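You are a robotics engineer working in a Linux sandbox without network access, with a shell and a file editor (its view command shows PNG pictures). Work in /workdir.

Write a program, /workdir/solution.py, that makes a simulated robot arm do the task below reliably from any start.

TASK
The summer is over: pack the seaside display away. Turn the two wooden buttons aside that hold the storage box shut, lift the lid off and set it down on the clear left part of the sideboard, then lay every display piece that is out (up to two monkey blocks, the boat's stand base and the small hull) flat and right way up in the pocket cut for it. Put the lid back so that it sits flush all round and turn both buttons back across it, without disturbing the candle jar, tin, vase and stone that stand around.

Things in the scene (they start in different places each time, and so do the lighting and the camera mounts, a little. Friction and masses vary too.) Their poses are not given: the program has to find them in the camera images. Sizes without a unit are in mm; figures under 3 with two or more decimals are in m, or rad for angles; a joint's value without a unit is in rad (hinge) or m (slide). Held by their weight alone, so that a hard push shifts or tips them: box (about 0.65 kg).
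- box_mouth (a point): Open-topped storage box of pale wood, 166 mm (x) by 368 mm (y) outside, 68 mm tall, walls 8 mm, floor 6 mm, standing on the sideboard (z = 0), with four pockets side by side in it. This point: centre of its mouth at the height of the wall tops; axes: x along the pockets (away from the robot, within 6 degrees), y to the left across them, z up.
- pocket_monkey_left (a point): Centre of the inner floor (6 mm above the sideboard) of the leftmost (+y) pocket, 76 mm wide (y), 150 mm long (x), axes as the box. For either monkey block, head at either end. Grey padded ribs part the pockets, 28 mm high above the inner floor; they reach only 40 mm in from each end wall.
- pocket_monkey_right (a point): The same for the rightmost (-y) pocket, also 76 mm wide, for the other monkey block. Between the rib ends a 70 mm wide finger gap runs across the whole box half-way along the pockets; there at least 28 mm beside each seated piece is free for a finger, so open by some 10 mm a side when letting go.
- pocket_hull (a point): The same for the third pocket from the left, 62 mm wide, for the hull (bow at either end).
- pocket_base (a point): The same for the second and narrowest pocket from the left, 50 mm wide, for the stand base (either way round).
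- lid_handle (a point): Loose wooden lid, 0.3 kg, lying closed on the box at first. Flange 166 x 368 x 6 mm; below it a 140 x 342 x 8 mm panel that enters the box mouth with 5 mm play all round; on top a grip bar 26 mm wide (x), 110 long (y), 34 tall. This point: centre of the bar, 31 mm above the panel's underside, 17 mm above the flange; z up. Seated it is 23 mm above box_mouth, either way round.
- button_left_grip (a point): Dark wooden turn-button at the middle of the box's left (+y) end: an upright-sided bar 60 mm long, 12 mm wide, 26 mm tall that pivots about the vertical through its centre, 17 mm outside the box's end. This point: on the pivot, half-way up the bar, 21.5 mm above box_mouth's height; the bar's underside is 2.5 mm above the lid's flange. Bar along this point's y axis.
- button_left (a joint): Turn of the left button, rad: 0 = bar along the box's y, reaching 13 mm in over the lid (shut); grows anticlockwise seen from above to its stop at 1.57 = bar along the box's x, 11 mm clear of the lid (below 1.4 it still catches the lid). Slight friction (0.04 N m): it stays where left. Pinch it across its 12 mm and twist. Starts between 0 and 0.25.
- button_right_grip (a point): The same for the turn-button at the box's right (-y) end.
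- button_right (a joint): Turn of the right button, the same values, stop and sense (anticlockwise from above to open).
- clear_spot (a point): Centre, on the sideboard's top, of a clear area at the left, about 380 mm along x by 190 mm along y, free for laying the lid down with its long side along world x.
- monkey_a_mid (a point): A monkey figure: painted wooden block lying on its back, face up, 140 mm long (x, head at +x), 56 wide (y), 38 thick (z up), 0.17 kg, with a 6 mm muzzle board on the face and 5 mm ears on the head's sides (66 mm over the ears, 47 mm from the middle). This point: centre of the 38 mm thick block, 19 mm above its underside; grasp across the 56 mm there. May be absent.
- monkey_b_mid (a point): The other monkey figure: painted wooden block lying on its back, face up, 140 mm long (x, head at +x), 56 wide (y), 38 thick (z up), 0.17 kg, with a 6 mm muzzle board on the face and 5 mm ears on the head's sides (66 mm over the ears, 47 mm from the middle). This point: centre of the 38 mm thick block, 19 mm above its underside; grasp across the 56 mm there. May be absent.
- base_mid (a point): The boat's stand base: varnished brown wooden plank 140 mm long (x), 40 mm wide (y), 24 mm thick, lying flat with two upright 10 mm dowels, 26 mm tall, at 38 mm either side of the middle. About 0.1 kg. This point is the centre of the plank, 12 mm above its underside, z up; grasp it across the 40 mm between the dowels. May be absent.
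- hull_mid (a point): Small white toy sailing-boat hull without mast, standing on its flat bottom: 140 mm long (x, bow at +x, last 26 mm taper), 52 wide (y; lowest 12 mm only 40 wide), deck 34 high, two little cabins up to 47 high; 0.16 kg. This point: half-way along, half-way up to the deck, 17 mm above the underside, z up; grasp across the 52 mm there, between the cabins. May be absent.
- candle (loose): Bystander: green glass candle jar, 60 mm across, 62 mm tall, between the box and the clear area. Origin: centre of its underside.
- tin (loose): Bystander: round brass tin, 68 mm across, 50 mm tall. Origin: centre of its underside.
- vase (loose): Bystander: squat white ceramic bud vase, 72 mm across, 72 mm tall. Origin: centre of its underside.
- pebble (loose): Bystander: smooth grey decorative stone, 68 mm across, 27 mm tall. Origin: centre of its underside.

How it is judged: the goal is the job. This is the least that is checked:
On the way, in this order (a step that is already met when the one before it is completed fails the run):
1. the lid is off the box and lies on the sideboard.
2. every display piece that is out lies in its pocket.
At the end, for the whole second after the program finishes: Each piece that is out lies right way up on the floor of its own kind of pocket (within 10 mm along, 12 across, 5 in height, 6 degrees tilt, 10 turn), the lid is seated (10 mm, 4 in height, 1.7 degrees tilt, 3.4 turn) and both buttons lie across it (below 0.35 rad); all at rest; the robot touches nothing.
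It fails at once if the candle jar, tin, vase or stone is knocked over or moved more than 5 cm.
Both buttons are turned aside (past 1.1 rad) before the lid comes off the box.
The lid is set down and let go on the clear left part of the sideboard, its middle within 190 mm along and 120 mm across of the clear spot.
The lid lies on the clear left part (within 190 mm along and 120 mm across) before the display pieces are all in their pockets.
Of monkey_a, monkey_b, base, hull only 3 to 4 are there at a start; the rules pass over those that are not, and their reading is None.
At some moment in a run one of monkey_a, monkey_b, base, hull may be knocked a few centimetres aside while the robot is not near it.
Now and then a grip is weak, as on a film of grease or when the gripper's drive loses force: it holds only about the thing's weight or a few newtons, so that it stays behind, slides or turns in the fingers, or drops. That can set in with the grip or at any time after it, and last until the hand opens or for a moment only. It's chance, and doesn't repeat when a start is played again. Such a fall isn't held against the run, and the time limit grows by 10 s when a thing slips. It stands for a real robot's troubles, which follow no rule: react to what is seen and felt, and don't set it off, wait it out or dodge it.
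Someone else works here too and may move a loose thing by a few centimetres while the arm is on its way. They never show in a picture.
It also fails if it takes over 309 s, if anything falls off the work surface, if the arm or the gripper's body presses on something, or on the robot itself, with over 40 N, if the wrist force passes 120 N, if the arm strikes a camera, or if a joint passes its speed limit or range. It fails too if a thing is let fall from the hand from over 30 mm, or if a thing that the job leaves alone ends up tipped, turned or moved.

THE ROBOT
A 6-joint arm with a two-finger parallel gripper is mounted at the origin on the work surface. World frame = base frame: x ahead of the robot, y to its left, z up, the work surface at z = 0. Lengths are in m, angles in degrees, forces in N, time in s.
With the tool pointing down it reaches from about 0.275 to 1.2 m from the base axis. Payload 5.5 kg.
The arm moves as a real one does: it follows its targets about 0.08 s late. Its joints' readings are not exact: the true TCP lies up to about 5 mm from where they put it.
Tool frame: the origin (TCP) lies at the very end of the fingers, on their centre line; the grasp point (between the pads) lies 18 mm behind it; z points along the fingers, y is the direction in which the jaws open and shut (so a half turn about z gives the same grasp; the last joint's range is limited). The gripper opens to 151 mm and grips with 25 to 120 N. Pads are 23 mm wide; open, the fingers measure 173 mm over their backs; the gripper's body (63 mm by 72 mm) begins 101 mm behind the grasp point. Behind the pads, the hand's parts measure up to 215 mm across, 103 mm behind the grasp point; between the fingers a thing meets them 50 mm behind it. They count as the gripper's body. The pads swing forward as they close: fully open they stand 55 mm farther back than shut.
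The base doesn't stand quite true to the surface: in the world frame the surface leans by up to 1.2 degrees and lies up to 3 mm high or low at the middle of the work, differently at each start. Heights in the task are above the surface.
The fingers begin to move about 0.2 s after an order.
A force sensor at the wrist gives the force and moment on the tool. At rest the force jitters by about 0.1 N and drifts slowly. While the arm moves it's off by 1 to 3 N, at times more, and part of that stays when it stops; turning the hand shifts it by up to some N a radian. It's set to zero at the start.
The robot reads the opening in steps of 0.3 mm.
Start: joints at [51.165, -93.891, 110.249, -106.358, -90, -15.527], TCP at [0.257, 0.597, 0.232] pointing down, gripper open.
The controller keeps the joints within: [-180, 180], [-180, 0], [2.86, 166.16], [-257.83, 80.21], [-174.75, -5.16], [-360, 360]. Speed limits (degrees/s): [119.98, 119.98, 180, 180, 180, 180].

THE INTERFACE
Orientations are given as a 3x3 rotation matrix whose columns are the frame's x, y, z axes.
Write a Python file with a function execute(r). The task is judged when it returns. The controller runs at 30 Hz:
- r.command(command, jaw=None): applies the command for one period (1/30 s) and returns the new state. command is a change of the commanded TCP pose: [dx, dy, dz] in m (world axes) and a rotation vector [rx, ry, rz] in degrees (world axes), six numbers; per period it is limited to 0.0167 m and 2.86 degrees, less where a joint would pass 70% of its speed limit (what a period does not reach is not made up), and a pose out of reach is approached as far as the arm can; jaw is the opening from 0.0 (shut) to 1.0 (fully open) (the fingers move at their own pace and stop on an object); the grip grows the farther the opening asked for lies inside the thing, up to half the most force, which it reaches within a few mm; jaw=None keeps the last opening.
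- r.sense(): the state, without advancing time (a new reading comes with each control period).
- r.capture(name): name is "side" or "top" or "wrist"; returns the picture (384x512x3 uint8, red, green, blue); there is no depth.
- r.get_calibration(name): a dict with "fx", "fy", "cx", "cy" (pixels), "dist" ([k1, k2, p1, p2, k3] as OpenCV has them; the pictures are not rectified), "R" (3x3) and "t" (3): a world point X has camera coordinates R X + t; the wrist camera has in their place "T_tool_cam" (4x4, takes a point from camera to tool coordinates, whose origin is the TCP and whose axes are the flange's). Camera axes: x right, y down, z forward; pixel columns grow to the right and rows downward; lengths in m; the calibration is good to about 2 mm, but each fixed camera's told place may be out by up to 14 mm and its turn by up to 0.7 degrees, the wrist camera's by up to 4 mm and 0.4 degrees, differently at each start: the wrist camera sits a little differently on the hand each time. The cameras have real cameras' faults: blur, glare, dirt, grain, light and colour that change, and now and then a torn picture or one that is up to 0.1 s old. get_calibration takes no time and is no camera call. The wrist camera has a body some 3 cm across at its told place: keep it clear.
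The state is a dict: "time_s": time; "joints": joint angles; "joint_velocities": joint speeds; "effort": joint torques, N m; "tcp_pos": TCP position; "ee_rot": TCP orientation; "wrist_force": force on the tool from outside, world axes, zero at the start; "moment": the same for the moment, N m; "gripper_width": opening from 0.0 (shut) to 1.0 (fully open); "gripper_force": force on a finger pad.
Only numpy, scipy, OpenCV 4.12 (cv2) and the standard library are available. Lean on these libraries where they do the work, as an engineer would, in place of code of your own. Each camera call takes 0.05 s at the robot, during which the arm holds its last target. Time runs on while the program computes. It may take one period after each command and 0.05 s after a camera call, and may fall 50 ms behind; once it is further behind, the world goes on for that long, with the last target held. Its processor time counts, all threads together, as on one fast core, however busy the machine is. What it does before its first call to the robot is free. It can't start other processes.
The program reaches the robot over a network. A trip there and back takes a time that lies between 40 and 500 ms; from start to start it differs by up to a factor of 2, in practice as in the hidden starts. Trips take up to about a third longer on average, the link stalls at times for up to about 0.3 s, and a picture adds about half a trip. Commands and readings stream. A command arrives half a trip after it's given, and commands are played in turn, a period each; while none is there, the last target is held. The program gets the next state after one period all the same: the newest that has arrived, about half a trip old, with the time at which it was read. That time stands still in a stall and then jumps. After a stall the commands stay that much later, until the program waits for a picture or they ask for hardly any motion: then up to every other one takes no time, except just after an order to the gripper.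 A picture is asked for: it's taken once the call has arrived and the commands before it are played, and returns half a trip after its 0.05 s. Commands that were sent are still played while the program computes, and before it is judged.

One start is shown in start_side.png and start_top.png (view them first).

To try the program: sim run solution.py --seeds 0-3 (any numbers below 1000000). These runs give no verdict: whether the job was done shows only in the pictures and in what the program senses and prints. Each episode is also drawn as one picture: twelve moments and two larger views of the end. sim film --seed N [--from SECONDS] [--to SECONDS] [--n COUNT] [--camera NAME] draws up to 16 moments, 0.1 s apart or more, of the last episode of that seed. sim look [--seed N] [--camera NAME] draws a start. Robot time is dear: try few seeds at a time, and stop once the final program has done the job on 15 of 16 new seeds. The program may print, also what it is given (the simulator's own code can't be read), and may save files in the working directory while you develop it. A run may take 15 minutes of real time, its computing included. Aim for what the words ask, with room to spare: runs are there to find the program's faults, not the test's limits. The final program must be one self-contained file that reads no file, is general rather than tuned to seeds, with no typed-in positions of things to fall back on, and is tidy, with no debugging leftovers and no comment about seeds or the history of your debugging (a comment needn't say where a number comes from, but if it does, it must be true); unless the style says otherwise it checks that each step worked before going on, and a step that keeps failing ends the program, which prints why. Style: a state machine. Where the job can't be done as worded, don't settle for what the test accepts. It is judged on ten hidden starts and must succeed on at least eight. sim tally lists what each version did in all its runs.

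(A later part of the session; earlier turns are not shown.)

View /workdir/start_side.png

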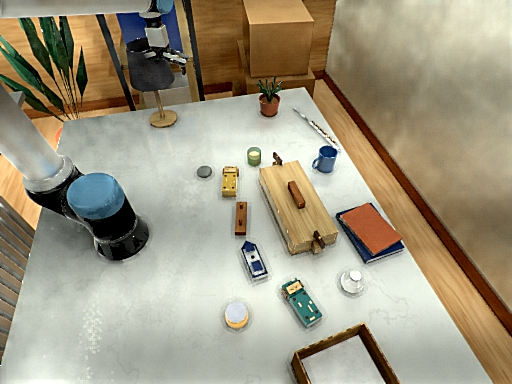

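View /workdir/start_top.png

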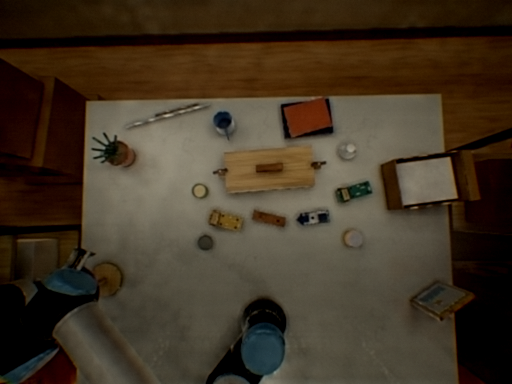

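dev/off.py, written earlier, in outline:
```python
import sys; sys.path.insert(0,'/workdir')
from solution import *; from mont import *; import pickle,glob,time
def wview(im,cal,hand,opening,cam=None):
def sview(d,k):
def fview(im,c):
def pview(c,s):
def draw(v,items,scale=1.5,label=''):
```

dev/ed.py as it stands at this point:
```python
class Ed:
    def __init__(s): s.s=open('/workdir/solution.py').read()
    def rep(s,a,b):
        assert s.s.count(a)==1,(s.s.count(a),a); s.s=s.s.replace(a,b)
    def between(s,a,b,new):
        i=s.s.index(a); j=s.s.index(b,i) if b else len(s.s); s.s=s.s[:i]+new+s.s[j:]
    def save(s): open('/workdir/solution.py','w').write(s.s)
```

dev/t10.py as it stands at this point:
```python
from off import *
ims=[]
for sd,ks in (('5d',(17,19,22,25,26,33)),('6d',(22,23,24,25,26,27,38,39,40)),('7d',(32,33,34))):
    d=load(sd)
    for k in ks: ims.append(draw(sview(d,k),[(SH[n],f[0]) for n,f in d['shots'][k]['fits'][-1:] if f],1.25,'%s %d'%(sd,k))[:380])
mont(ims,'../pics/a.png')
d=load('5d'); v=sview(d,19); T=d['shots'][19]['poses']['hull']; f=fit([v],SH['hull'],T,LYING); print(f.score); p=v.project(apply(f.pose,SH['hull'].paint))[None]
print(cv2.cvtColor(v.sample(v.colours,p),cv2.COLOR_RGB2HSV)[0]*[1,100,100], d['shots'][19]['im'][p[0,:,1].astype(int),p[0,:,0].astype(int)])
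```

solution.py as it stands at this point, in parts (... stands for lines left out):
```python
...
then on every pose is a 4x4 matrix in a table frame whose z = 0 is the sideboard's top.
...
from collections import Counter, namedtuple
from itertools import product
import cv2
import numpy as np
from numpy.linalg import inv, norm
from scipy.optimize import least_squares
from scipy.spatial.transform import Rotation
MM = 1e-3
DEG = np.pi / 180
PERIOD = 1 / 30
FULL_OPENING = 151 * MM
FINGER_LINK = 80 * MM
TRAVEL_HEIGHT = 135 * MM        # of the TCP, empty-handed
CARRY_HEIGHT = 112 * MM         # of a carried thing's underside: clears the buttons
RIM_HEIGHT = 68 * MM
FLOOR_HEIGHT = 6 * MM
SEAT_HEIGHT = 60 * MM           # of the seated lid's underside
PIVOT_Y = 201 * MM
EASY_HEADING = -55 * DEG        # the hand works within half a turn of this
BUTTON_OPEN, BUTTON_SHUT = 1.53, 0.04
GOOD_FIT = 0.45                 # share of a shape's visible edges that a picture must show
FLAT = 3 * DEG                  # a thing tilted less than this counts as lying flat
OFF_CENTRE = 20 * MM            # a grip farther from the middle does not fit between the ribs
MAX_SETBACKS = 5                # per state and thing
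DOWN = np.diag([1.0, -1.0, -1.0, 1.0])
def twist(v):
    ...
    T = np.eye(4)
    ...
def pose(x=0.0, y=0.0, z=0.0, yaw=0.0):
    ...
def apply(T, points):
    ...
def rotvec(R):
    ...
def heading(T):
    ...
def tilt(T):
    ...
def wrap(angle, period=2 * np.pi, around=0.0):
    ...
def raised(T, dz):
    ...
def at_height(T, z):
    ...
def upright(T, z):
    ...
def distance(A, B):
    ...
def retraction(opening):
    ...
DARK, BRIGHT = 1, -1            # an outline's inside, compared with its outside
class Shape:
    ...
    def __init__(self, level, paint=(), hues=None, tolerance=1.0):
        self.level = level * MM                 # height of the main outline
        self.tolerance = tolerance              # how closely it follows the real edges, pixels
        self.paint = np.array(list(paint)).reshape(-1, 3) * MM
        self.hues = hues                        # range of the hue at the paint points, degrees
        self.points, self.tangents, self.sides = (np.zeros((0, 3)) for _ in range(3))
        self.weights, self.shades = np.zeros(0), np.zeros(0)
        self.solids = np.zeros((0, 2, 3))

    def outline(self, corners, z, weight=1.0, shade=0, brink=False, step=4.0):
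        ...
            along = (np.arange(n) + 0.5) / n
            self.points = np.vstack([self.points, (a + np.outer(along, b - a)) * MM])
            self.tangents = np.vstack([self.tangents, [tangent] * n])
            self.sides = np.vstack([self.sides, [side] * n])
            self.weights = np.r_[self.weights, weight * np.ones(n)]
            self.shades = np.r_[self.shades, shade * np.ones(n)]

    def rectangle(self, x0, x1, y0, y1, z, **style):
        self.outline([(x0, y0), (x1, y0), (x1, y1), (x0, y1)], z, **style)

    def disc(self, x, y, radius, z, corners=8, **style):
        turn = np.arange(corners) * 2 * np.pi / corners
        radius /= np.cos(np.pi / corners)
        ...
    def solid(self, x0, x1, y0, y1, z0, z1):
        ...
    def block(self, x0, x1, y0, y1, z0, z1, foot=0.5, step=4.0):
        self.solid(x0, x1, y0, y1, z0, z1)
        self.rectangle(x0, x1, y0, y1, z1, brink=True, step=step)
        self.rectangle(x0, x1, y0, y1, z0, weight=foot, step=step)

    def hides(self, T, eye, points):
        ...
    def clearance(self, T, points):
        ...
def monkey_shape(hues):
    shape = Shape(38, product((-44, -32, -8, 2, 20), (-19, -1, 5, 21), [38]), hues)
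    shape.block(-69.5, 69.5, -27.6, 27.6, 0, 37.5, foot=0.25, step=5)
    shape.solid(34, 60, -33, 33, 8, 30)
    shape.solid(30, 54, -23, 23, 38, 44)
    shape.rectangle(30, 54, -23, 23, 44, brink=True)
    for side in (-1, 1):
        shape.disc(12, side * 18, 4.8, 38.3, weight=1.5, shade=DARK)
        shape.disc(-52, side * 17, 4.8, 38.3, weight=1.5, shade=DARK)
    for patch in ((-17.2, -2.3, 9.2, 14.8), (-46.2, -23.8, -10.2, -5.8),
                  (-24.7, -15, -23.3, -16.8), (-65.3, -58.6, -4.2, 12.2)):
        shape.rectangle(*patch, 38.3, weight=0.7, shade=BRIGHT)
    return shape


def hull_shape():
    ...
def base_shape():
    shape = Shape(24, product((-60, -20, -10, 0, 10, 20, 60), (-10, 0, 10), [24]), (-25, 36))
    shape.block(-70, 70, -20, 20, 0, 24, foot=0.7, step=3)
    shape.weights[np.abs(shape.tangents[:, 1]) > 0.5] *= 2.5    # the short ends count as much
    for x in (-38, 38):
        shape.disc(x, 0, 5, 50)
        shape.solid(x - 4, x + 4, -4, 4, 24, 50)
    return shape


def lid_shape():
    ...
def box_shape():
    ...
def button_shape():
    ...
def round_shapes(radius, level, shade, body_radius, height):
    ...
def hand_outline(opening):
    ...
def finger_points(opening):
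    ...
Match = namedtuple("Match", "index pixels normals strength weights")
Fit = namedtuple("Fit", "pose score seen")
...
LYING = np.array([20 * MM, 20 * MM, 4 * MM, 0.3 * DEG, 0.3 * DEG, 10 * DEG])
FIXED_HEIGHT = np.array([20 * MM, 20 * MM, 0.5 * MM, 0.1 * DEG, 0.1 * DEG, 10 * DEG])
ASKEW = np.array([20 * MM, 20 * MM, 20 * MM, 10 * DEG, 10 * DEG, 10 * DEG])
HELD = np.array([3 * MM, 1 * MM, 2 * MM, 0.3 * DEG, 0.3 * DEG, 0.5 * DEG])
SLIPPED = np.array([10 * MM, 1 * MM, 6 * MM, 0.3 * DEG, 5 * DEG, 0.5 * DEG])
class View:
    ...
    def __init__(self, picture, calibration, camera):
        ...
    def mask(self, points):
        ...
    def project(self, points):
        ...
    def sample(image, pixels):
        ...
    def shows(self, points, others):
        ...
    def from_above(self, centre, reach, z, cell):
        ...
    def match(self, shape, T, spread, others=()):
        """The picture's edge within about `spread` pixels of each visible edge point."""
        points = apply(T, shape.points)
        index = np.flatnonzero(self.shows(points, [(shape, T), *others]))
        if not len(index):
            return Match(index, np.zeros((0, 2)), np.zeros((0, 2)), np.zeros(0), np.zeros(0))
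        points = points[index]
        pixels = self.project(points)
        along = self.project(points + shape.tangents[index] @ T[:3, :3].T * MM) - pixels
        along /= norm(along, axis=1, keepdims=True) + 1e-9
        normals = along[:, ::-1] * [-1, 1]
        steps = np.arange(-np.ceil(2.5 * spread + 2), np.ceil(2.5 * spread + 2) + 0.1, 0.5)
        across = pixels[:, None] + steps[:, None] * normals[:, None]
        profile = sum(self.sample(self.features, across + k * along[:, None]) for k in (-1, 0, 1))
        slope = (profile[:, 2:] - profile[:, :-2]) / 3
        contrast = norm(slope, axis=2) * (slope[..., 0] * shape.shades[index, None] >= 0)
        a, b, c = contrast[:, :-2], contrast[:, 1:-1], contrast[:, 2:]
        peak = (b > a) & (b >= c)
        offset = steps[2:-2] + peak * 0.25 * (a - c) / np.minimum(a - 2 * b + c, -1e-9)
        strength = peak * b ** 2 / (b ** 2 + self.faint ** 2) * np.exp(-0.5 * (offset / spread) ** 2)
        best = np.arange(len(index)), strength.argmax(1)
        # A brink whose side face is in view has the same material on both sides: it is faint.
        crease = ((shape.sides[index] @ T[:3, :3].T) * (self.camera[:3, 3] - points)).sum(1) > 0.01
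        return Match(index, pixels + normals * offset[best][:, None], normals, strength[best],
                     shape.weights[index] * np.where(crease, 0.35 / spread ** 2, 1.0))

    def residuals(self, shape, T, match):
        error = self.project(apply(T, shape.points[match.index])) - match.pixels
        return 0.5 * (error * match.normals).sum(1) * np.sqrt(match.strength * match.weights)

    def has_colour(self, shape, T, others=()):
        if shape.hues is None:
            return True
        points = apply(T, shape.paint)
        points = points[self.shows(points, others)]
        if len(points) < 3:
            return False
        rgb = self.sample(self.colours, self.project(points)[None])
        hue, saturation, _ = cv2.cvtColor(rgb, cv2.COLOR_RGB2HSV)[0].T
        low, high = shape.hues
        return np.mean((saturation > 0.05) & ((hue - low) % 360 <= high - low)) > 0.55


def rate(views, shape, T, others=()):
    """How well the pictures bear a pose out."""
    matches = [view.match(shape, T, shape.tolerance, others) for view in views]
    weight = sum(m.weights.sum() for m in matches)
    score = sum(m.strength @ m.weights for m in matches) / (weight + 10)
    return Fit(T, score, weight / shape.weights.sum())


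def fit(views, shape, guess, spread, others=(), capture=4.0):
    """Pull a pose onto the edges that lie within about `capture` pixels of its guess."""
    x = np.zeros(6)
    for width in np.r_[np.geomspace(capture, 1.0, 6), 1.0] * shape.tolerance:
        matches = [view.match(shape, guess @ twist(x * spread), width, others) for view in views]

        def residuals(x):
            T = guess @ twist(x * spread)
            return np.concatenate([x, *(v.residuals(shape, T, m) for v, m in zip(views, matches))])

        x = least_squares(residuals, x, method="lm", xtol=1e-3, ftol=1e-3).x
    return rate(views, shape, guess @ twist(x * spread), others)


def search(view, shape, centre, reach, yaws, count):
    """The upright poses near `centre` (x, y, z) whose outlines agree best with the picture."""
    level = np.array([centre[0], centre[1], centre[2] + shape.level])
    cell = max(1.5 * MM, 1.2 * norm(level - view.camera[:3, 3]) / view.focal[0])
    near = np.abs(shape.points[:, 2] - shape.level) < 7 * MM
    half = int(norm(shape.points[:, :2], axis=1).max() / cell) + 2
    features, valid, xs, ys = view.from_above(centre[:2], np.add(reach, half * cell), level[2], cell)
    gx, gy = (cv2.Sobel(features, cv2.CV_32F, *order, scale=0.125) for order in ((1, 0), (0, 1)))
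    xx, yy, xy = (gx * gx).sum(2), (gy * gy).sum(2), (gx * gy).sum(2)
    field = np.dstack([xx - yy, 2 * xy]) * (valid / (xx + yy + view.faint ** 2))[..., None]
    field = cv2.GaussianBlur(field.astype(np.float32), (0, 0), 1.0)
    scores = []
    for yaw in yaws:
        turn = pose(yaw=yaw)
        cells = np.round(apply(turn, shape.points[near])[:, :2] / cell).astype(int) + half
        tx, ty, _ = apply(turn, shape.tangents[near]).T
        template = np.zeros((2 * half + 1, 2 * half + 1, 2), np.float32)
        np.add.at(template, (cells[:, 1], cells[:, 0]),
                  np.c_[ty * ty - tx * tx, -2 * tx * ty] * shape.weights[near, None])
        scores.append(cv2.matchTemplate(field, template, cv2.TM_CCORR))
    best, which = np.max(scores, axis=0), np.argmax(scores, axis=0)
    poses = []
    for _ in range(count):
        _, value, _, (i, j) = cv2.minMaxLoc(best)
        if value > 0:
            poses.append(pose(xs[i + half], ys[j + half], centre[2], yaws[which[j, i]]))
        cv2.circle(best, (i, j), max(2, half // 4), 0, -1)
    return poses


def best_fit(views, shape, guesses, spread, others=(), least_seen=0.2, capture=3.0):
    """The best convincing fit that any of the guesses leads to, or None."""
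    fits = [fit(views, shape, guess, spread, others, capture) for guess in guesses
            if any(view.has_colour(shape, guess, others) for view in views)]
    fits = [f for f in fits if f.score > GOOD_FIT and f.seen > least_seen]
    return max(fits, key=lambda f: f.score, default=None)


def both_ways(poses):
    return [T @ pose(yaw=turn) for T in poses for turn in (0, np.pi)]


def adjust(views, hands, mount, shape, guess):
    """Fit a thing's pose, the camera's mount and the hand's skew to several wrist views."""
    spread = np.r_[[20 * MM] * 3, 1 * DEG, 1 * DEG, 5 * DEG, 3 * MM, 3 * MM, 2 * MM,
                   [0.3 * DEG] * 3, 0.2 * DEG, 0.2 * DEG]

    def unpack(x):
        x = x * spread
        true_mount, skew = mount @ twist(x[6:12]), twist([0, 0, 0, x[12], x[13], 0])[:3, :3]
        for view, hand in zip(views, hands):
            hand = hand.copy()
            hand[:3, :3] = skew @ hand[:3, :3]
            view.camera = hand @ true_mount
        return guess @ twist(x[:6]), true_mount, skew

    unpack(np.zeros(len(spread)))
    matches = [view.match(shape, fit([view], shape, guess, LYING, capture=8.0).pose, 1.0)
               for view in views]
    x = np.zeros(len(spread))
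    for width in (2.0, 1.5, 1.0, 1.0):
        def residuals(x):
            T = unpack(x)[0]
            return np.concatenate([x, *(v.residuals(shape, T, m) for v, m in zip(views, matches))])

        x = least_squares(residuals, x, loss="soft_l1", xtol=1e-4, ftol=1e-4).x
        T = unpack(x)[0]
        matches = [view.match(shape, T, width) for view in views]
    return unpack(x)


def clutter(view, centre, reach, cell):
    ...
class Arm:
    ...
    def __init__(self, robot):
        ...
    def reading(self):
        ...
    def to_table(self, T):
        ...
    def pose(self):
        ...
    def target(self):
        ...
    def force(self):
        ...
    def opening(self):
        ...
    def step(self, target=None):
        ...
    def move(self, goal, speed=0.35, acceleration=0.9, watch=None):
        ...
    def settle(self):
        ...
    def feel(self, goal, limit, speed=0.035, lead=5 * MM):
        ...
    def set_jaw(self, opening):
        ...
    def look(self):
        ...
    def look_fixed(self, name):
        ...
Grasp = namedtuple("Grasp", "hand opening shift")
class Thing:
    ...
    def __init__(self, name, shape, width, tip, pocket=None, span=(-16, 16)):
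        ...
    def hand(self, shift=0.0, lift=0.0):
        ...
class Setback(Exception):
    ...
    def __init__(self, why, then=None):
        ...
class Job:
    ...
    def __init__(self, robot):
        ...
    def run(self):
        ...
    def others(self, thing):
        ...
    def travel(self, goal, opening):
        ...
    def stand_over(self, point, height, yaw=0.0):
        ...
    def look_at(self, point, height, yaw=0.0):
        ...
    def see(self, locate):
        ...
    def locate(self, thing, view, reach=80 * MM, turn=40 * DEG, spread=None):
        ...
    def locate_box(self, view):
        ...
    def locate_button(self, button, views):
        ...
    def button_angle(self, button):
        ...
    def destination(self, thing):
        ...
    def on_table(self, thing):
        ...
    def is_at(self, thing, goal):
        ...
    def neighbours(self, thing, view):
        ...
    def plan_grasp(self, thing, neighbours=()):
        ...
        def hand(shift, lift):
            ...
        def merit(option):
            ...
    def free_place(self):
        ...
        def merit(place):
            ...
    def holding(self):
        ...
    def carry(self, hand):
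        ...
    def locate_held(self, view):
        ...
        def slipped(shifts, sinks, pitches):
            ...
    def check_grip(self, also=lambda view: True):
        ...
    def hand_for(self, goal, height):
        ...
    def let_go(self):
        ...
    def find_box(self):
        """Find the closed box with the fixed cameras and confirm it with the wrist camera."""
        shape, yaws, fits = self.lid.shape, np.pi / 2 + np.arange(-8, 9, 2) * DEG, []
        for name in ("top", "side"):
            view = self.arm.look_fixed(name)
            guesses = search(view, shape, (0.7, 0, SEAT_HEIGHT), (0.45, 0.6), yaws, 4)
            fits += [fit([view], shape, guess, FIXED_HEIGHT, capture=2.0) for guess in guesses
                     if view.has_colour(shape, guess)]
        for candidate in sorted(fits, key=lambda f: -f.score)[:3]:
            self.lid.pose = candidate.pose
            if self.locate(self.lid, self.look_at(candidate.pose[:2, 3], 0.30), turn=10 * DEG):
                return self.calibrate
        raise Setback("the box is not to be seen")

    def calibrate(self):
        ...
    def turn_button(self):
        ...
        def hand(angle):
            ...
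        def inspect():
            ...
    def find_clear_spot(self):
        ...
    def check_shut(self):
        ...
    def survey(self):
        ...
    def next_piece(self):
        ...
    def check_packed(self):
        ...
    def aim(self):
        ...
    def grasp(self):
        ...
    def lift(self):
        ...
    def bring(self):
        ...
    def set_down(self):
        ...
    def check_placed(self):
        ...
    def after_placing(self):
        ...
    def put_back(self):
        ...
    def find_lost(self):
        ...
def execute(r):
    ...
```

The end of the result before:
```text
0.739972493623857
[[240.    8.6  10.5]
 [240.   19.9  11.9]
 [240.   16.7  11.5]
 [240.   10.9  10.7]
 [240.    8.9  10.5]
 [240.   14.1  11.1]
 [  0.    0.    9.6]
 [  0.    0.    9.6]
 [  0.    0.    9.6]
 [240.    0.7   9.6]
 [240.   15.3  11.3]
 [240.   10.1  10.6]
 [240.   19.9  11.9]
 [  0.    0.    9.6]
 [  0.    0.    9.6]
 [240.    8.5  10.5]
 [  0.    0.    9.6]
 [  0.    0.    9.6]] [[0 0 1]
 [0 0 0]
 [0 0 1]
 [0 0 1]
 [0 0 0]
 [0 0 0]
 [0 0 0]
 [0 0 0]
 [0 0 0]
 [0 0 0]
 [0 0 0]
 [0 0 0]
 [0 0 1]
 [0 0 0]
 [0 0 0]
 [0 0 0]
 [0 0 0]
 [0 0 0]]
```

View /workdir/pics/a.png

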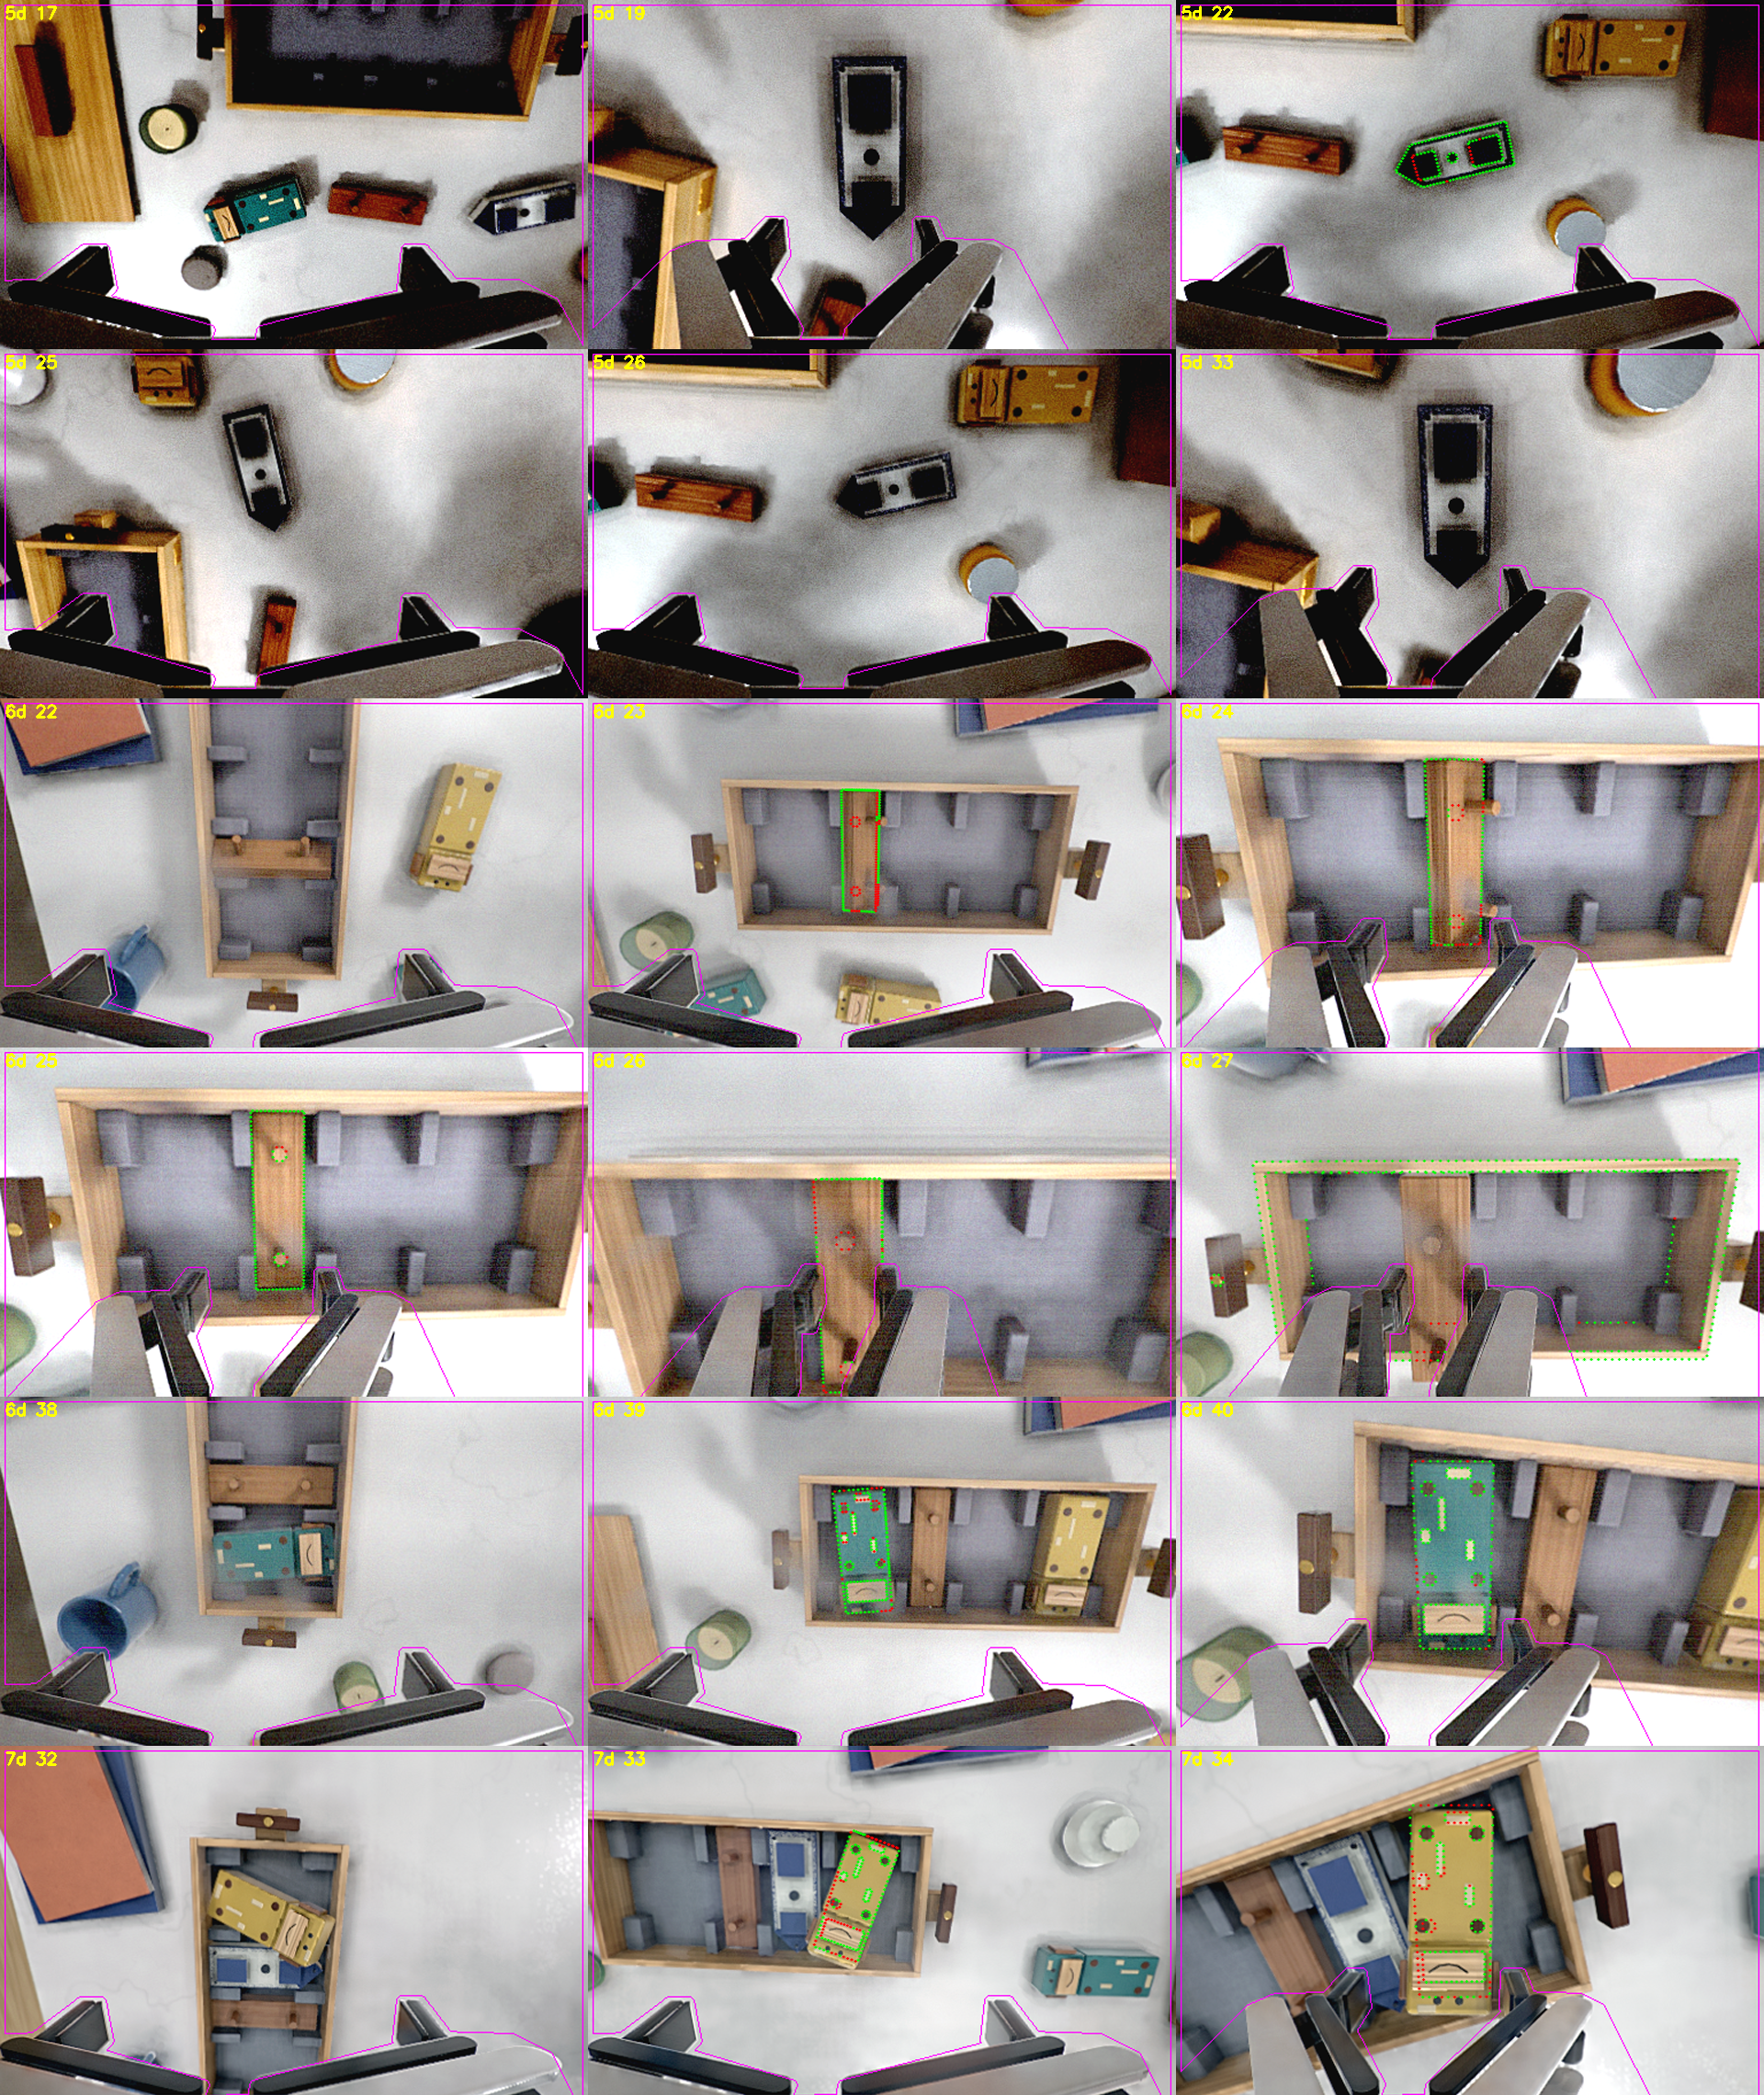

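```bash
cd /workdir/dev; python3 -c "
from off import *
d=load('6d')
for st,j in d['log']:
    if 88.2<st['time_s']<89.8: print('%.2f'%st['time_s'],st['tcp_pos']*1e3,st['wrist_force'],'%.1f %.1f %.0f'%(j*151,st['gripper_width']*151,st['gripper_force']))
"; awk '$1>45 && $1<56' ../data/s6d.txt
```

```text
88.23 [652.7   3.3  13.5] [0.5 0.  0. ] 66.0 65.9 0
88.27 [652.7   3.3  12.4] [ 0.2 -0.1 -0.4] 66.0 65.9 0
88.30 [652.6   3.3  11.4] [ 0.2 -0.2 -0.8] 66.0 65.9 0
88.33 [652.5   3.3  10.8] [ 0.2 -0.1 -0.9] 66.0 65.9 0
88.37 [652.5   3.3  10.4] [ 0.2 -0.4 -0.3] 25.0 65.9 0
88.39 [652.5   3.3  10.4] [ 0.3 -0.1 -0.2] 25.0 65.9 0
88.43 [652.6   3.3  10.3] [ 0.3 -0.3 -0.1] 25.0 65.9 0
88.46 [652.6   3.3  10.3] [ 0.4 -0.1  0.1] 25.0 65.9 0
88.50 [652.6   3.3  10.4] [ 0.2 -0.2  0.2] 25.0 65.9 0
88.53 [652.6   3.3  10.4] [ 0.2 -0.3  0. ] 25.0 65.9 0
88.57 [652.6   3.3  10.4] [ 0.3 -0.3  0.1] 25.0 65.9 0
88.60 [652.7   3.3  10.4] [ 0.3 -0.3 -0.1] 25.0 63.3 0
88.63 [652.7   3.3  10.4] [ 0.4 -0.3 -0. ] 25.0 58.4 0
88.66 [652.7   3.3  10.4] [ 0.3 -0.3 -0.3] 25.0 54.5 0
88.69 [652.7   3.3  10.4] [ 0.3  0.  -0.2] 25.0 49.0 0
88.73 [652.7   3.3  10.4] [ 0.3 -0.3  0. ] 25.0 42.3 0
88.77 [652.8   3.2  10.6] [-4.4  0.5 20.3] 25.0 37.9 47
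88.80 [653.3   3.1  11. ] [-0.6 -0.   5.5] 25.0 37.1 62
88.83 [653.2   3.1  11. ] [-0.4 -0.1  7.4] 25.0 37.1 62
88.87 [653.2   3.1  11. ] [-0.4 -0.2  7.4] 25.0 37.1 62
88.90 [653.2   3.1  11. ] [-0.6 -0.3  7.3] 25.0 37.1 62
88.92 [653.2   3.1  11. ] [-0.4 -0.1  7.2] 25.0 37.1 62
88.97 [653.2   3.1  10.9] [-0.3 -0.1  6.8] 25.0 37.1 62
89.00 [653.2   3.1  11. ] [ 1.  -0.6  0.3] 25.0 37.9 51
89.03 [652.9   3.2  10.8] [ 0.3 -0.5 -1.4] 25.0 39.4 15
89.06 [652.7   3.3  10.9] [-0.1 -0.3 -1.3] 25.0 39.7 7
89.10 [652.5   3.3  11.6] [ 0.1 -0.6 -1. ] 25.0 39.9 3
89.13 [652.4   3.3  12.8] [ 0.1 -0.5 -1.4] 25.0 39.9 2
89.17 [652.4   3.3  14.6] [ 0.4 -0.9 -1.2] 25.0 39.9 2
89.19 [652.4   3.3  16.2] [ 0.2 -0.8 -0.9] 25.0 39.9 2
89.23 [652.5   3.3  19.4] [ 0.4 -0.2 -0.7] 25.0 39.9 2
89.27 [652.6   3.3  22.1] [ 0.3 -0.4 -0.1] 25.0 39.9 2
89.30 [652.8   3.3  24.6] [0.2 0.1 0.3] 25.0 39.9 1
89.33 [652.9   3.2  26.3] [ 0.3 -0.   0.6] 25.0 39.2 0
89.37 [653.1   3.2  28.5] [ 0.4 -0.2  0.7] 25.0 29.0 0
89.40 [653.1   3.2  29.6] [ 0.2 -0.4  0.6] 25.0 25.4 0
89.43 [653.1   3.2  30.2] [ 0.4 -0.3  0.6] 25.0 25.2 0
89.47 [653.1   3.2  30.5] [ 0.2 -0.4  0.1] 25.0 24.9 0
89.50 [653.    3.2  30.7] [ 0.3 -0.2 -0.3] 25.0 24.9 0
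89.53 [652.9   3.2  31.1] [ 0.4 -0.3 -0.9] 25.0 24.9 0
89.57 [652.7   3.3  32. ] [ 0.4 -0.4 -1. ] 25.0 24.9 0
89.60 [652.6   3.3  33.7] [ 0.5 -0.1 -1.7] 25.0 24.9 0
89.62 [652.5   3.3  35.7] [ 0.4  0.3 -1.7] 25.0 24.9 0
89.66 [652.4   3.3  39.5] [-0.2  0.2 -2.1] 25.0 24.9 0
89.70 [652.4   3.3  46.2] [-0.2  0.8 -2.2] 25.0 24.9 0
89.73 [652.5   3.3  52.9] [ 0.3  0.8 -1.9] 25.0 24.9 0
89.77 [652.7   3.3  60.7] [-0.2  0.4 -0.8] 25.0 24.9 0
  45.8 [17]     fit teal monkey 16 0.77 seen 0.77 [439.8 222.1  -0. ] yaw 106.9 tilt 0.0
  45.8 [17]     fit stand base 4 None None None
  45.8 [17]     fit hull 10 None None None
  45.8 [17]     fit yellow monkey 10 0.78 seen 0.77 [438.5 -27.7   0. ] yaw 79.4 tilt 0.0
  48.1 [18]     fit stand base 10 0.81 seen 0.73 [ 531.3 -396.    -4.6] yaw 76.2 tilt 0.0
  48.1 [18]     fit hull 4 None None None
  48.1 [18] next_piece box
  48.1 [18] grasp stand base
  51.5 [19]     fit stand base 3 0.83 seen 0.61 [ 531.3 -394.8   -1.9] yaw 76.4 tilt 0.1
  51.5 [19]     neighbours []
  51.5 [19]     grasp shift 0 gap 13
  54.8 [19]     feel True [-0.1  0.1  0.4] [-0.3 -1.4 -0.8]
  55.4 [19] lift stand base
```

```bash
cd /workdir/dev; python3 - <<'E'
from ed import Ed
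e=Ed()
e.between("        self.points, self.tangents, self.sides =","    def rectangle",'''        self.points, self.tangents = np.zeros((0, 3)), np.zeros((0, 3))
        self.weights, self.shades = np.zeros(0), np.zeros(0)
        self.faces = np.zeros((0, 2, 3))        # normals of two faces of one colour that meet there
        self.solids = np.zeros((0, 2, 3))

    def edge(self, a, b, weight=1.0, shade=0, faces=np.zeros((2, 3)), step=4.0):
        a, b = np.array(a, float), np.array(b, float)
        n = max(1, round(norm(b - a) / step))
        self.points = np.vstack([self.points, (a + np.outer(np.arange(n) + 0.5, b - a) / n) * MM])
        self.tangents = np.vstack([self.tangents, [(b - a) / norm(b - a)] * n])
        self.faces = np.vstack([self.faces, [faces] * n])
        self.weights = np.r_[self.weights, weight * np.ones(n)]
        self.shades = np.r_[self.shades, shade * np.ones(n)]

    def outline(self, corners, z, brink=0, **style):
        """Anticlockwise polygon; `brink` is 1 for the top of a block and -1 for its underside."""
        corners = np.array([(x, y, z) for x, y in corners], float)
        for a, b in zip(corners, np.roll(corners, -1, axis=0)):
            outward = np.cross(b - a, [0, 0, 1]) / norm(b - a)
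            self.edge(a, b, faces=[[0, 0, brink], outward], **style)

''')
e.rep('''        self.rectangle(x0, x1, y0, y1, z1, brink=True, step=step)
        self.rectangle(x0, x1, y0, y1, z0, weight=foot, step=step)
''','''        self.rectangle(x0, x1, y0, y1, z1, brink=1, step=step)
        self.rectangle(x0, x1, y0, y1, z0, brink=-1, weight=foot, step=step)
        for (x, nx), (y, ny) in product(((x0, -1), (x1, 1)), ((y0, -1), (y1, 1))):
            self.edge((x, y, z0), (x, y, z1), foot, faces=[[nx, 0, 0], [0, ny, 0]], step=2 * step)
''')
e.s=e.s.replace("brink=True","brink=1")
e.between("        # A brink whose side face","        return Match(index, pixels + normals",'''        # Where both of its faces are in view, an edge is only a faint crease.
        eye = apply(inv(T), self.camera[:3, 3]) - shape.points[index]
        crease = (np.einsum("nfk,nk->nf", shape.faces[index], eye) > 0.005).all(1)
''')
e.rep('''        shape.disc(x, 0, 5, 50)
''','''        shape.disc(x, 0, 5, 50, weight=1.5)
        for side in (-5, 5):
            shape.edge((x + side, 0, 28), (x + side, 0, 50), 0.7, step=6)
''')
e.rep("shape.weights[np.abs(shape.tangents[:, 1]) > 0.5] *= 2.5","shape.weights[np.abs(shape.tangents[:, 0]) < 0.5] *= 2")
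e.between("    def has_colour","\n\ndef rate",'''    def has_colour(self, shape, T):
        """Whether the thing would have its own colour there, or be too dark to tell."""
        if shape.hues is None:
            return True
        points = apply(T, shape.paint)
        points = points[self.shows(points, ())]
        if len(points) < 3:
            return False
        rgb = self.sample(self.colours, self.project(points)[None])
        hue, saturation, value = cv2.cvtColor(rgb, cv2.COLOR_RGB2HSV)[0].T
        low, high = shape.hues
        return np.mean((saturation > 0.05) & ((hue - low) % 360 <= high - low) | (value < 0.17)) > 0.55
''')
e.rep('''    for _ in range(count):
        _, value, _, (i, j) = cv2.minMaxLoc(best)
        if value > 0:
            poses.append(pose(xs[i + half], ys[j + half], centre[2], yaws[which[j, i]]))
        cv2.circle(best, (i, j), max(2, half // 4), 0, -1)
    return poses
''','''    for _ in range(count + 12):
        _, value, _, (i, j) = cv2.minMaxLoc(best)
        T = pose(xs[i + half], ys[j + half], centre[2], yaws[which[j, i]])
        if value > 0 and len(poses) < count and any(view.has_colour(shape, P) for P in both_ways([T])):
            poses.append(T)
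        cv2.circle(best, (i, j), max(2, half // 4), 0, -1)
    return poses
''')
e.rep('''for guess in guesses
            if any(view.has_colour(shape, guess, others) for view in views)]''','''for guess in guesses]''')
e.rep('''for guess in guesses
                     if view.has_colour(shape, guess)]''','''for guess in guesses]''')
e.rep('''def adjust(''','''def fit_any_way(views, shape, guesses, others):
    """Like best_fit, for a thing that may lie tilted or rolled over at any height."""
    def leaders(guesses, capture, rounds):
        fits = [fit(views, shape, guess, ASKEW, others, capture, rounds) for guess in guesses]
        return sorted((f for f in fits if f.seen > 0.3), key=lambda f: -f.score)

    fits = leaders(guesses, 4.0, 4)
    if not fits:
        return None
    middle = pose(z=0.6 * shape.level)
    for tilts in (product((0, 20, -20, 45, -45, 90, -90), (0, 14, -14, 28, -28), (0, 180)),
                  product((0, 10, -10), (0, 6, -6), [0])):
        fits = fits[:1] + leaders([fits[0].pose @ middle @ twist([0, 0, 0, roll * DEG, pitch * DEG, 0])
                                   @ pose(yaw=turn * DEG) @ inv(middle) for roll, pitch, turn in tilts], 4.0, 4)
        fits = leaders([f.pose for f in fits[:5]], 3.0, 6)
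        if not fits:
            return None
    return fits[0] if fits[0].score > GOOD_FIT else None


def adjust(''')
e.rep("def fit(views, shape, guess, spread, others=(), capture=4.0):","def fit(views, shape, guess, spread, others=(), capture=4.0, rounds=6):")
e.rep("np.r_[np.geomspace(capture, 1.0, 6), 1.0] * shape.tolerance","np.geomspace(capture, 1.0, rounds) * shape.tolerance")
e.save()
E
cat > t11.py <<'E'
from off import *
import sys
ims=[]
def lost(sd,k,n):
    d=load(sd); vs=[sview(d,k-1),sview(d,k)]; P=d['shots'][k]['poses']; sh=SH[n]; last=P[n][:3,3]
    b=best_fit(vs,SH['box'],[P['box']],LYING,capture=5.); 
    print('box moved',(b.pose-P['box'])[:3,3]*1e3)
    others=[(SH[m],b.pose@inv(P['box'])@T) for m,T in P.items() if T is not None and m!=n]
    t=time.process_time()
    g=[T for z in (0,.03,.06) for T in search(vs[1],sh,(*last[:2],z),(.15,.15),np.arange(0,180,5)*DEG,2)]; t1=time.process_time()
    f=fit_any_way(vs,sh,both_ways(g),others)
    print(sd,k,n,f and ('%.2f'%f.score,f.pose[:3,3]*1e3,Rotation.from_matrix(f.pose[:3,:3]).as_euler('ZYX',degrees=True)),'%.1f %.1f'%(t1-t,time.process_time()-t1))
    for v in vs: ims.append(draw(v,[(sh,f.pose)] if f else [],1.25)[:350])
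if __name__=='__main__':
  for a in (('6d',23,'stand base'),('6d',30,'stand base'),('6d',39,'teal monkey'),('7d',33,'yellow monkey'),('5d',26,'hull'),('6d',35,'yellow monkey')): lost(*a)
  mont(ims,'../pics/a.png')
  sh=SH['stand base']
  for sd in ('0','1','3','6d','7d'):
    d=load(sd); prev=None
    for k,s in enumerate(d['shots']):
        fs=[f for n,f in s['fits'] if n=='stand base']
        if fs and s['grip'] is not None and d['shots'][k-1]['grip'] is None: G=s['grip']
        if fs and s['grip'] is not None:
            v=sview(d,k); E=s['hand']@G; out=[]
            for g,sp,c in [(E,HELD,1.5)]+[(E@pose(x),HELD,1.5) for x in (-.002,.002)]+[(E@twist([0,0,0,0,p*DEG,0]),SLIPPED,3.) for p in (-5,5)]:
                f=fit([v],sh,g,sp,(),c); o=inv(E)@f.pose; out.append('%.2f x%4.1f z%4.1f p%4.1f'%(f.score,o[0,3]*1e3,o[2,3]*1e3,rotvec(o)[1]/DEG))
            print(sd,k,' | '.join(out))
E
OMP_NUM_THREADS=1 python3 t11.py
```

View /workdir/pics/a.png

```text
box moved [-0.5 -0.3  0.5]
6d 23 stand base ('0.73', array([653.2,  14.7,  20.3]), array([-1.4, -0.2, 44.6])) 1.1 8.7
box moved [ 0.8 -0.  -0. ]
6d 30 stand base ('0.69', array([653.9,   3.5,   8.1]), array([-1.1, -1.7,  2.8])) 1.4 9.0
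box moved [ 2.  -1.3 -0.2]
6d 39 teal monkey ('0.49', array([683.9,  86.1,   3.2]), array([4.7, 8.9, 6.5])) 1.4 10.1
box moved [-1.3  2.2 -0.1]
7d 33 yellow monkey ('0.86', array([ 634. , -101.4,   38.1]), array([158.2, -26.2,   2.3])) 1.5 10.3
box moved [ 0.4  2.7 -0.1]
5d 26 hull ('0.75', array([ 450.6, -262.3,    2.1]), array([102.7,  -1.2,   0.9])) 1.1 7.3
box moved [-0.1  0.8  0.3]
6d 35 yellow monkey ('0.81', array([ 644.2, -159.4,    6.8]), array([176.2,   0.3,  -0.7])) 1.3 10.6
0 25 0.73 x 0.2 z-0.0 p 0.0 | 0.73 x 0.2 z 0.0 p 0.0 | 0.73 x 0.2 z-0.0 p 0.0 | 0.67 x 0.3 z-1.7 p-2.6 | 0.71 x 0.1 z 0.6 p 1.1
0 26 0.76 x-0.2 z 0.7 p-0.0 | 0.54 x-2.6 z 2.5 p-0.1 | 0.66 x 1.8 z-1.0 p 0.0 | 0.65 x 0.0 z-1.7 p-3.6 | 0.76 x-0.3 z 0.9 p 0.2
0 27 0.75 x-0.3 z 0.7 p-0.0 | 0.57 x-2.6 z 2.7 p-0.1 | 0.64 x 1.7 z-1.0 p 0.0 | 0.64 x-0.1 z-1.0 p-2.8 | 0.75 x-0.3 z 1.0 p 0.3
1 29 0.70 x-1.4 z-1.2 p 0.1 | 0.69 x-1.7 z-1.1 p 0.0 | 0.61 x 2.4 z-0.6 p 0.0 | 0.65 x-0.7 z-2.4 p-4.7 | 0.61 x 1.5 z-1.0 p 2.7
1 33 0.74 x-0.9 z-0.8 p 0.0 | 0.75 x-1.1 z-0.9 p-0.0 | 0.64 x 3.1 z-0.6 p 0.0 | 0.72 x-0.5 z-1.6 p-2.6 | 0.65 x-1.3 z 0.1 p 4.4
1 34 0.79 x-0.6 z-0.7 p 0.1 | 0.79 x-0.6 z-0.6 p 0.0 | 0.56 x 3.2 z-0.4 p 0.0 | 0.76 x-0.1 z-1.3 p-3.0 | 0.69 x-1.2 z 0.4 p 5.3
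1 35 0.77 x-0.6 z-0.5 p 0.1 | 0.77 x-0.6 z-0.6 p 0.1 | 0.78 x-0.6 z-0.5 p 0.1 | 0.74 x-0.1 z-1.1 p-3.1 | 0.67 x-1.2 z 0.8 p 6.1
3 31 0.65 x-0.8 z-0.1 p 0.1 | 0.65 x-0.8 z-0.0 p 0.1 | 0.62 x 1.2 z 1.9 p 0.1 | 0.65 x-0.7 z 0.9 p-0.9 | 0.66 x-1.0 z-2.2 p 3.6
3 32 0.70 x-0.7 z 0.6 p 0.1 | 0.70 x-0.7 z 0.7 p 0.1 | 0.77 x 1.3 z 2.5 p 0.0 | 0.70 x-0.5 z 1.7 p-1.0 | 0.72 x 1.5 z 1.3 p 3.3
3 33 0.67 x-0.7 z 0.7 p 0.0 | 0.67 x-0.7 z 0.7 p 0.0 | 0.73 x 1.4 z 2.6 p 0.0 | 0.68 x-0.5 z 1.8 p-1.5 | 0.67 x 1.5 z 1.5 p 2.8
6d 20 0.64 x 2.0 z-0.8 p-0.1 | 0.46 x-3.1 z 0.2 p-0.0 | 0.64 x 2.2 z-1.0 p-0.0 | 0.62 x 2.6 z-3.3 p-2.9 | 0.65 x 2.1 z-0.4 p 1.0
6d 26 0.46 x 0.9 z-3.0 p 0.0 | 0.41 x-1.6 z-1.2 p-0.0 | 0.56 x 3.5 z-1.8 p 0.0 | 0.60 x 4.1 z-4.6 p-5.5 | 0.58 x 3.1 z-5.8 p 4.4
6d 27 0.62 x-0.3 z-2.1 p 0.0 | 0.57 x-2.1 z-2.9 p 0.0 | 0.59 x 1.6 z-2.0 p-0.1 | 0.59 x-0.4 z-0.7 p-4.1 | 0.64 x 1.7 z-6.4 p 3.7
7d 25 0.69 x 0.4 z 0.9 p 0.0 | 0.54 x-1.7 z 2.4 p-0.1 | 0.63 x 2.9 z-1.3 p 0.0 | 0.58 x 0.2 z-0.1 p-2.0 | 0.69 x 0.3 z 1.4 p 0.5
```

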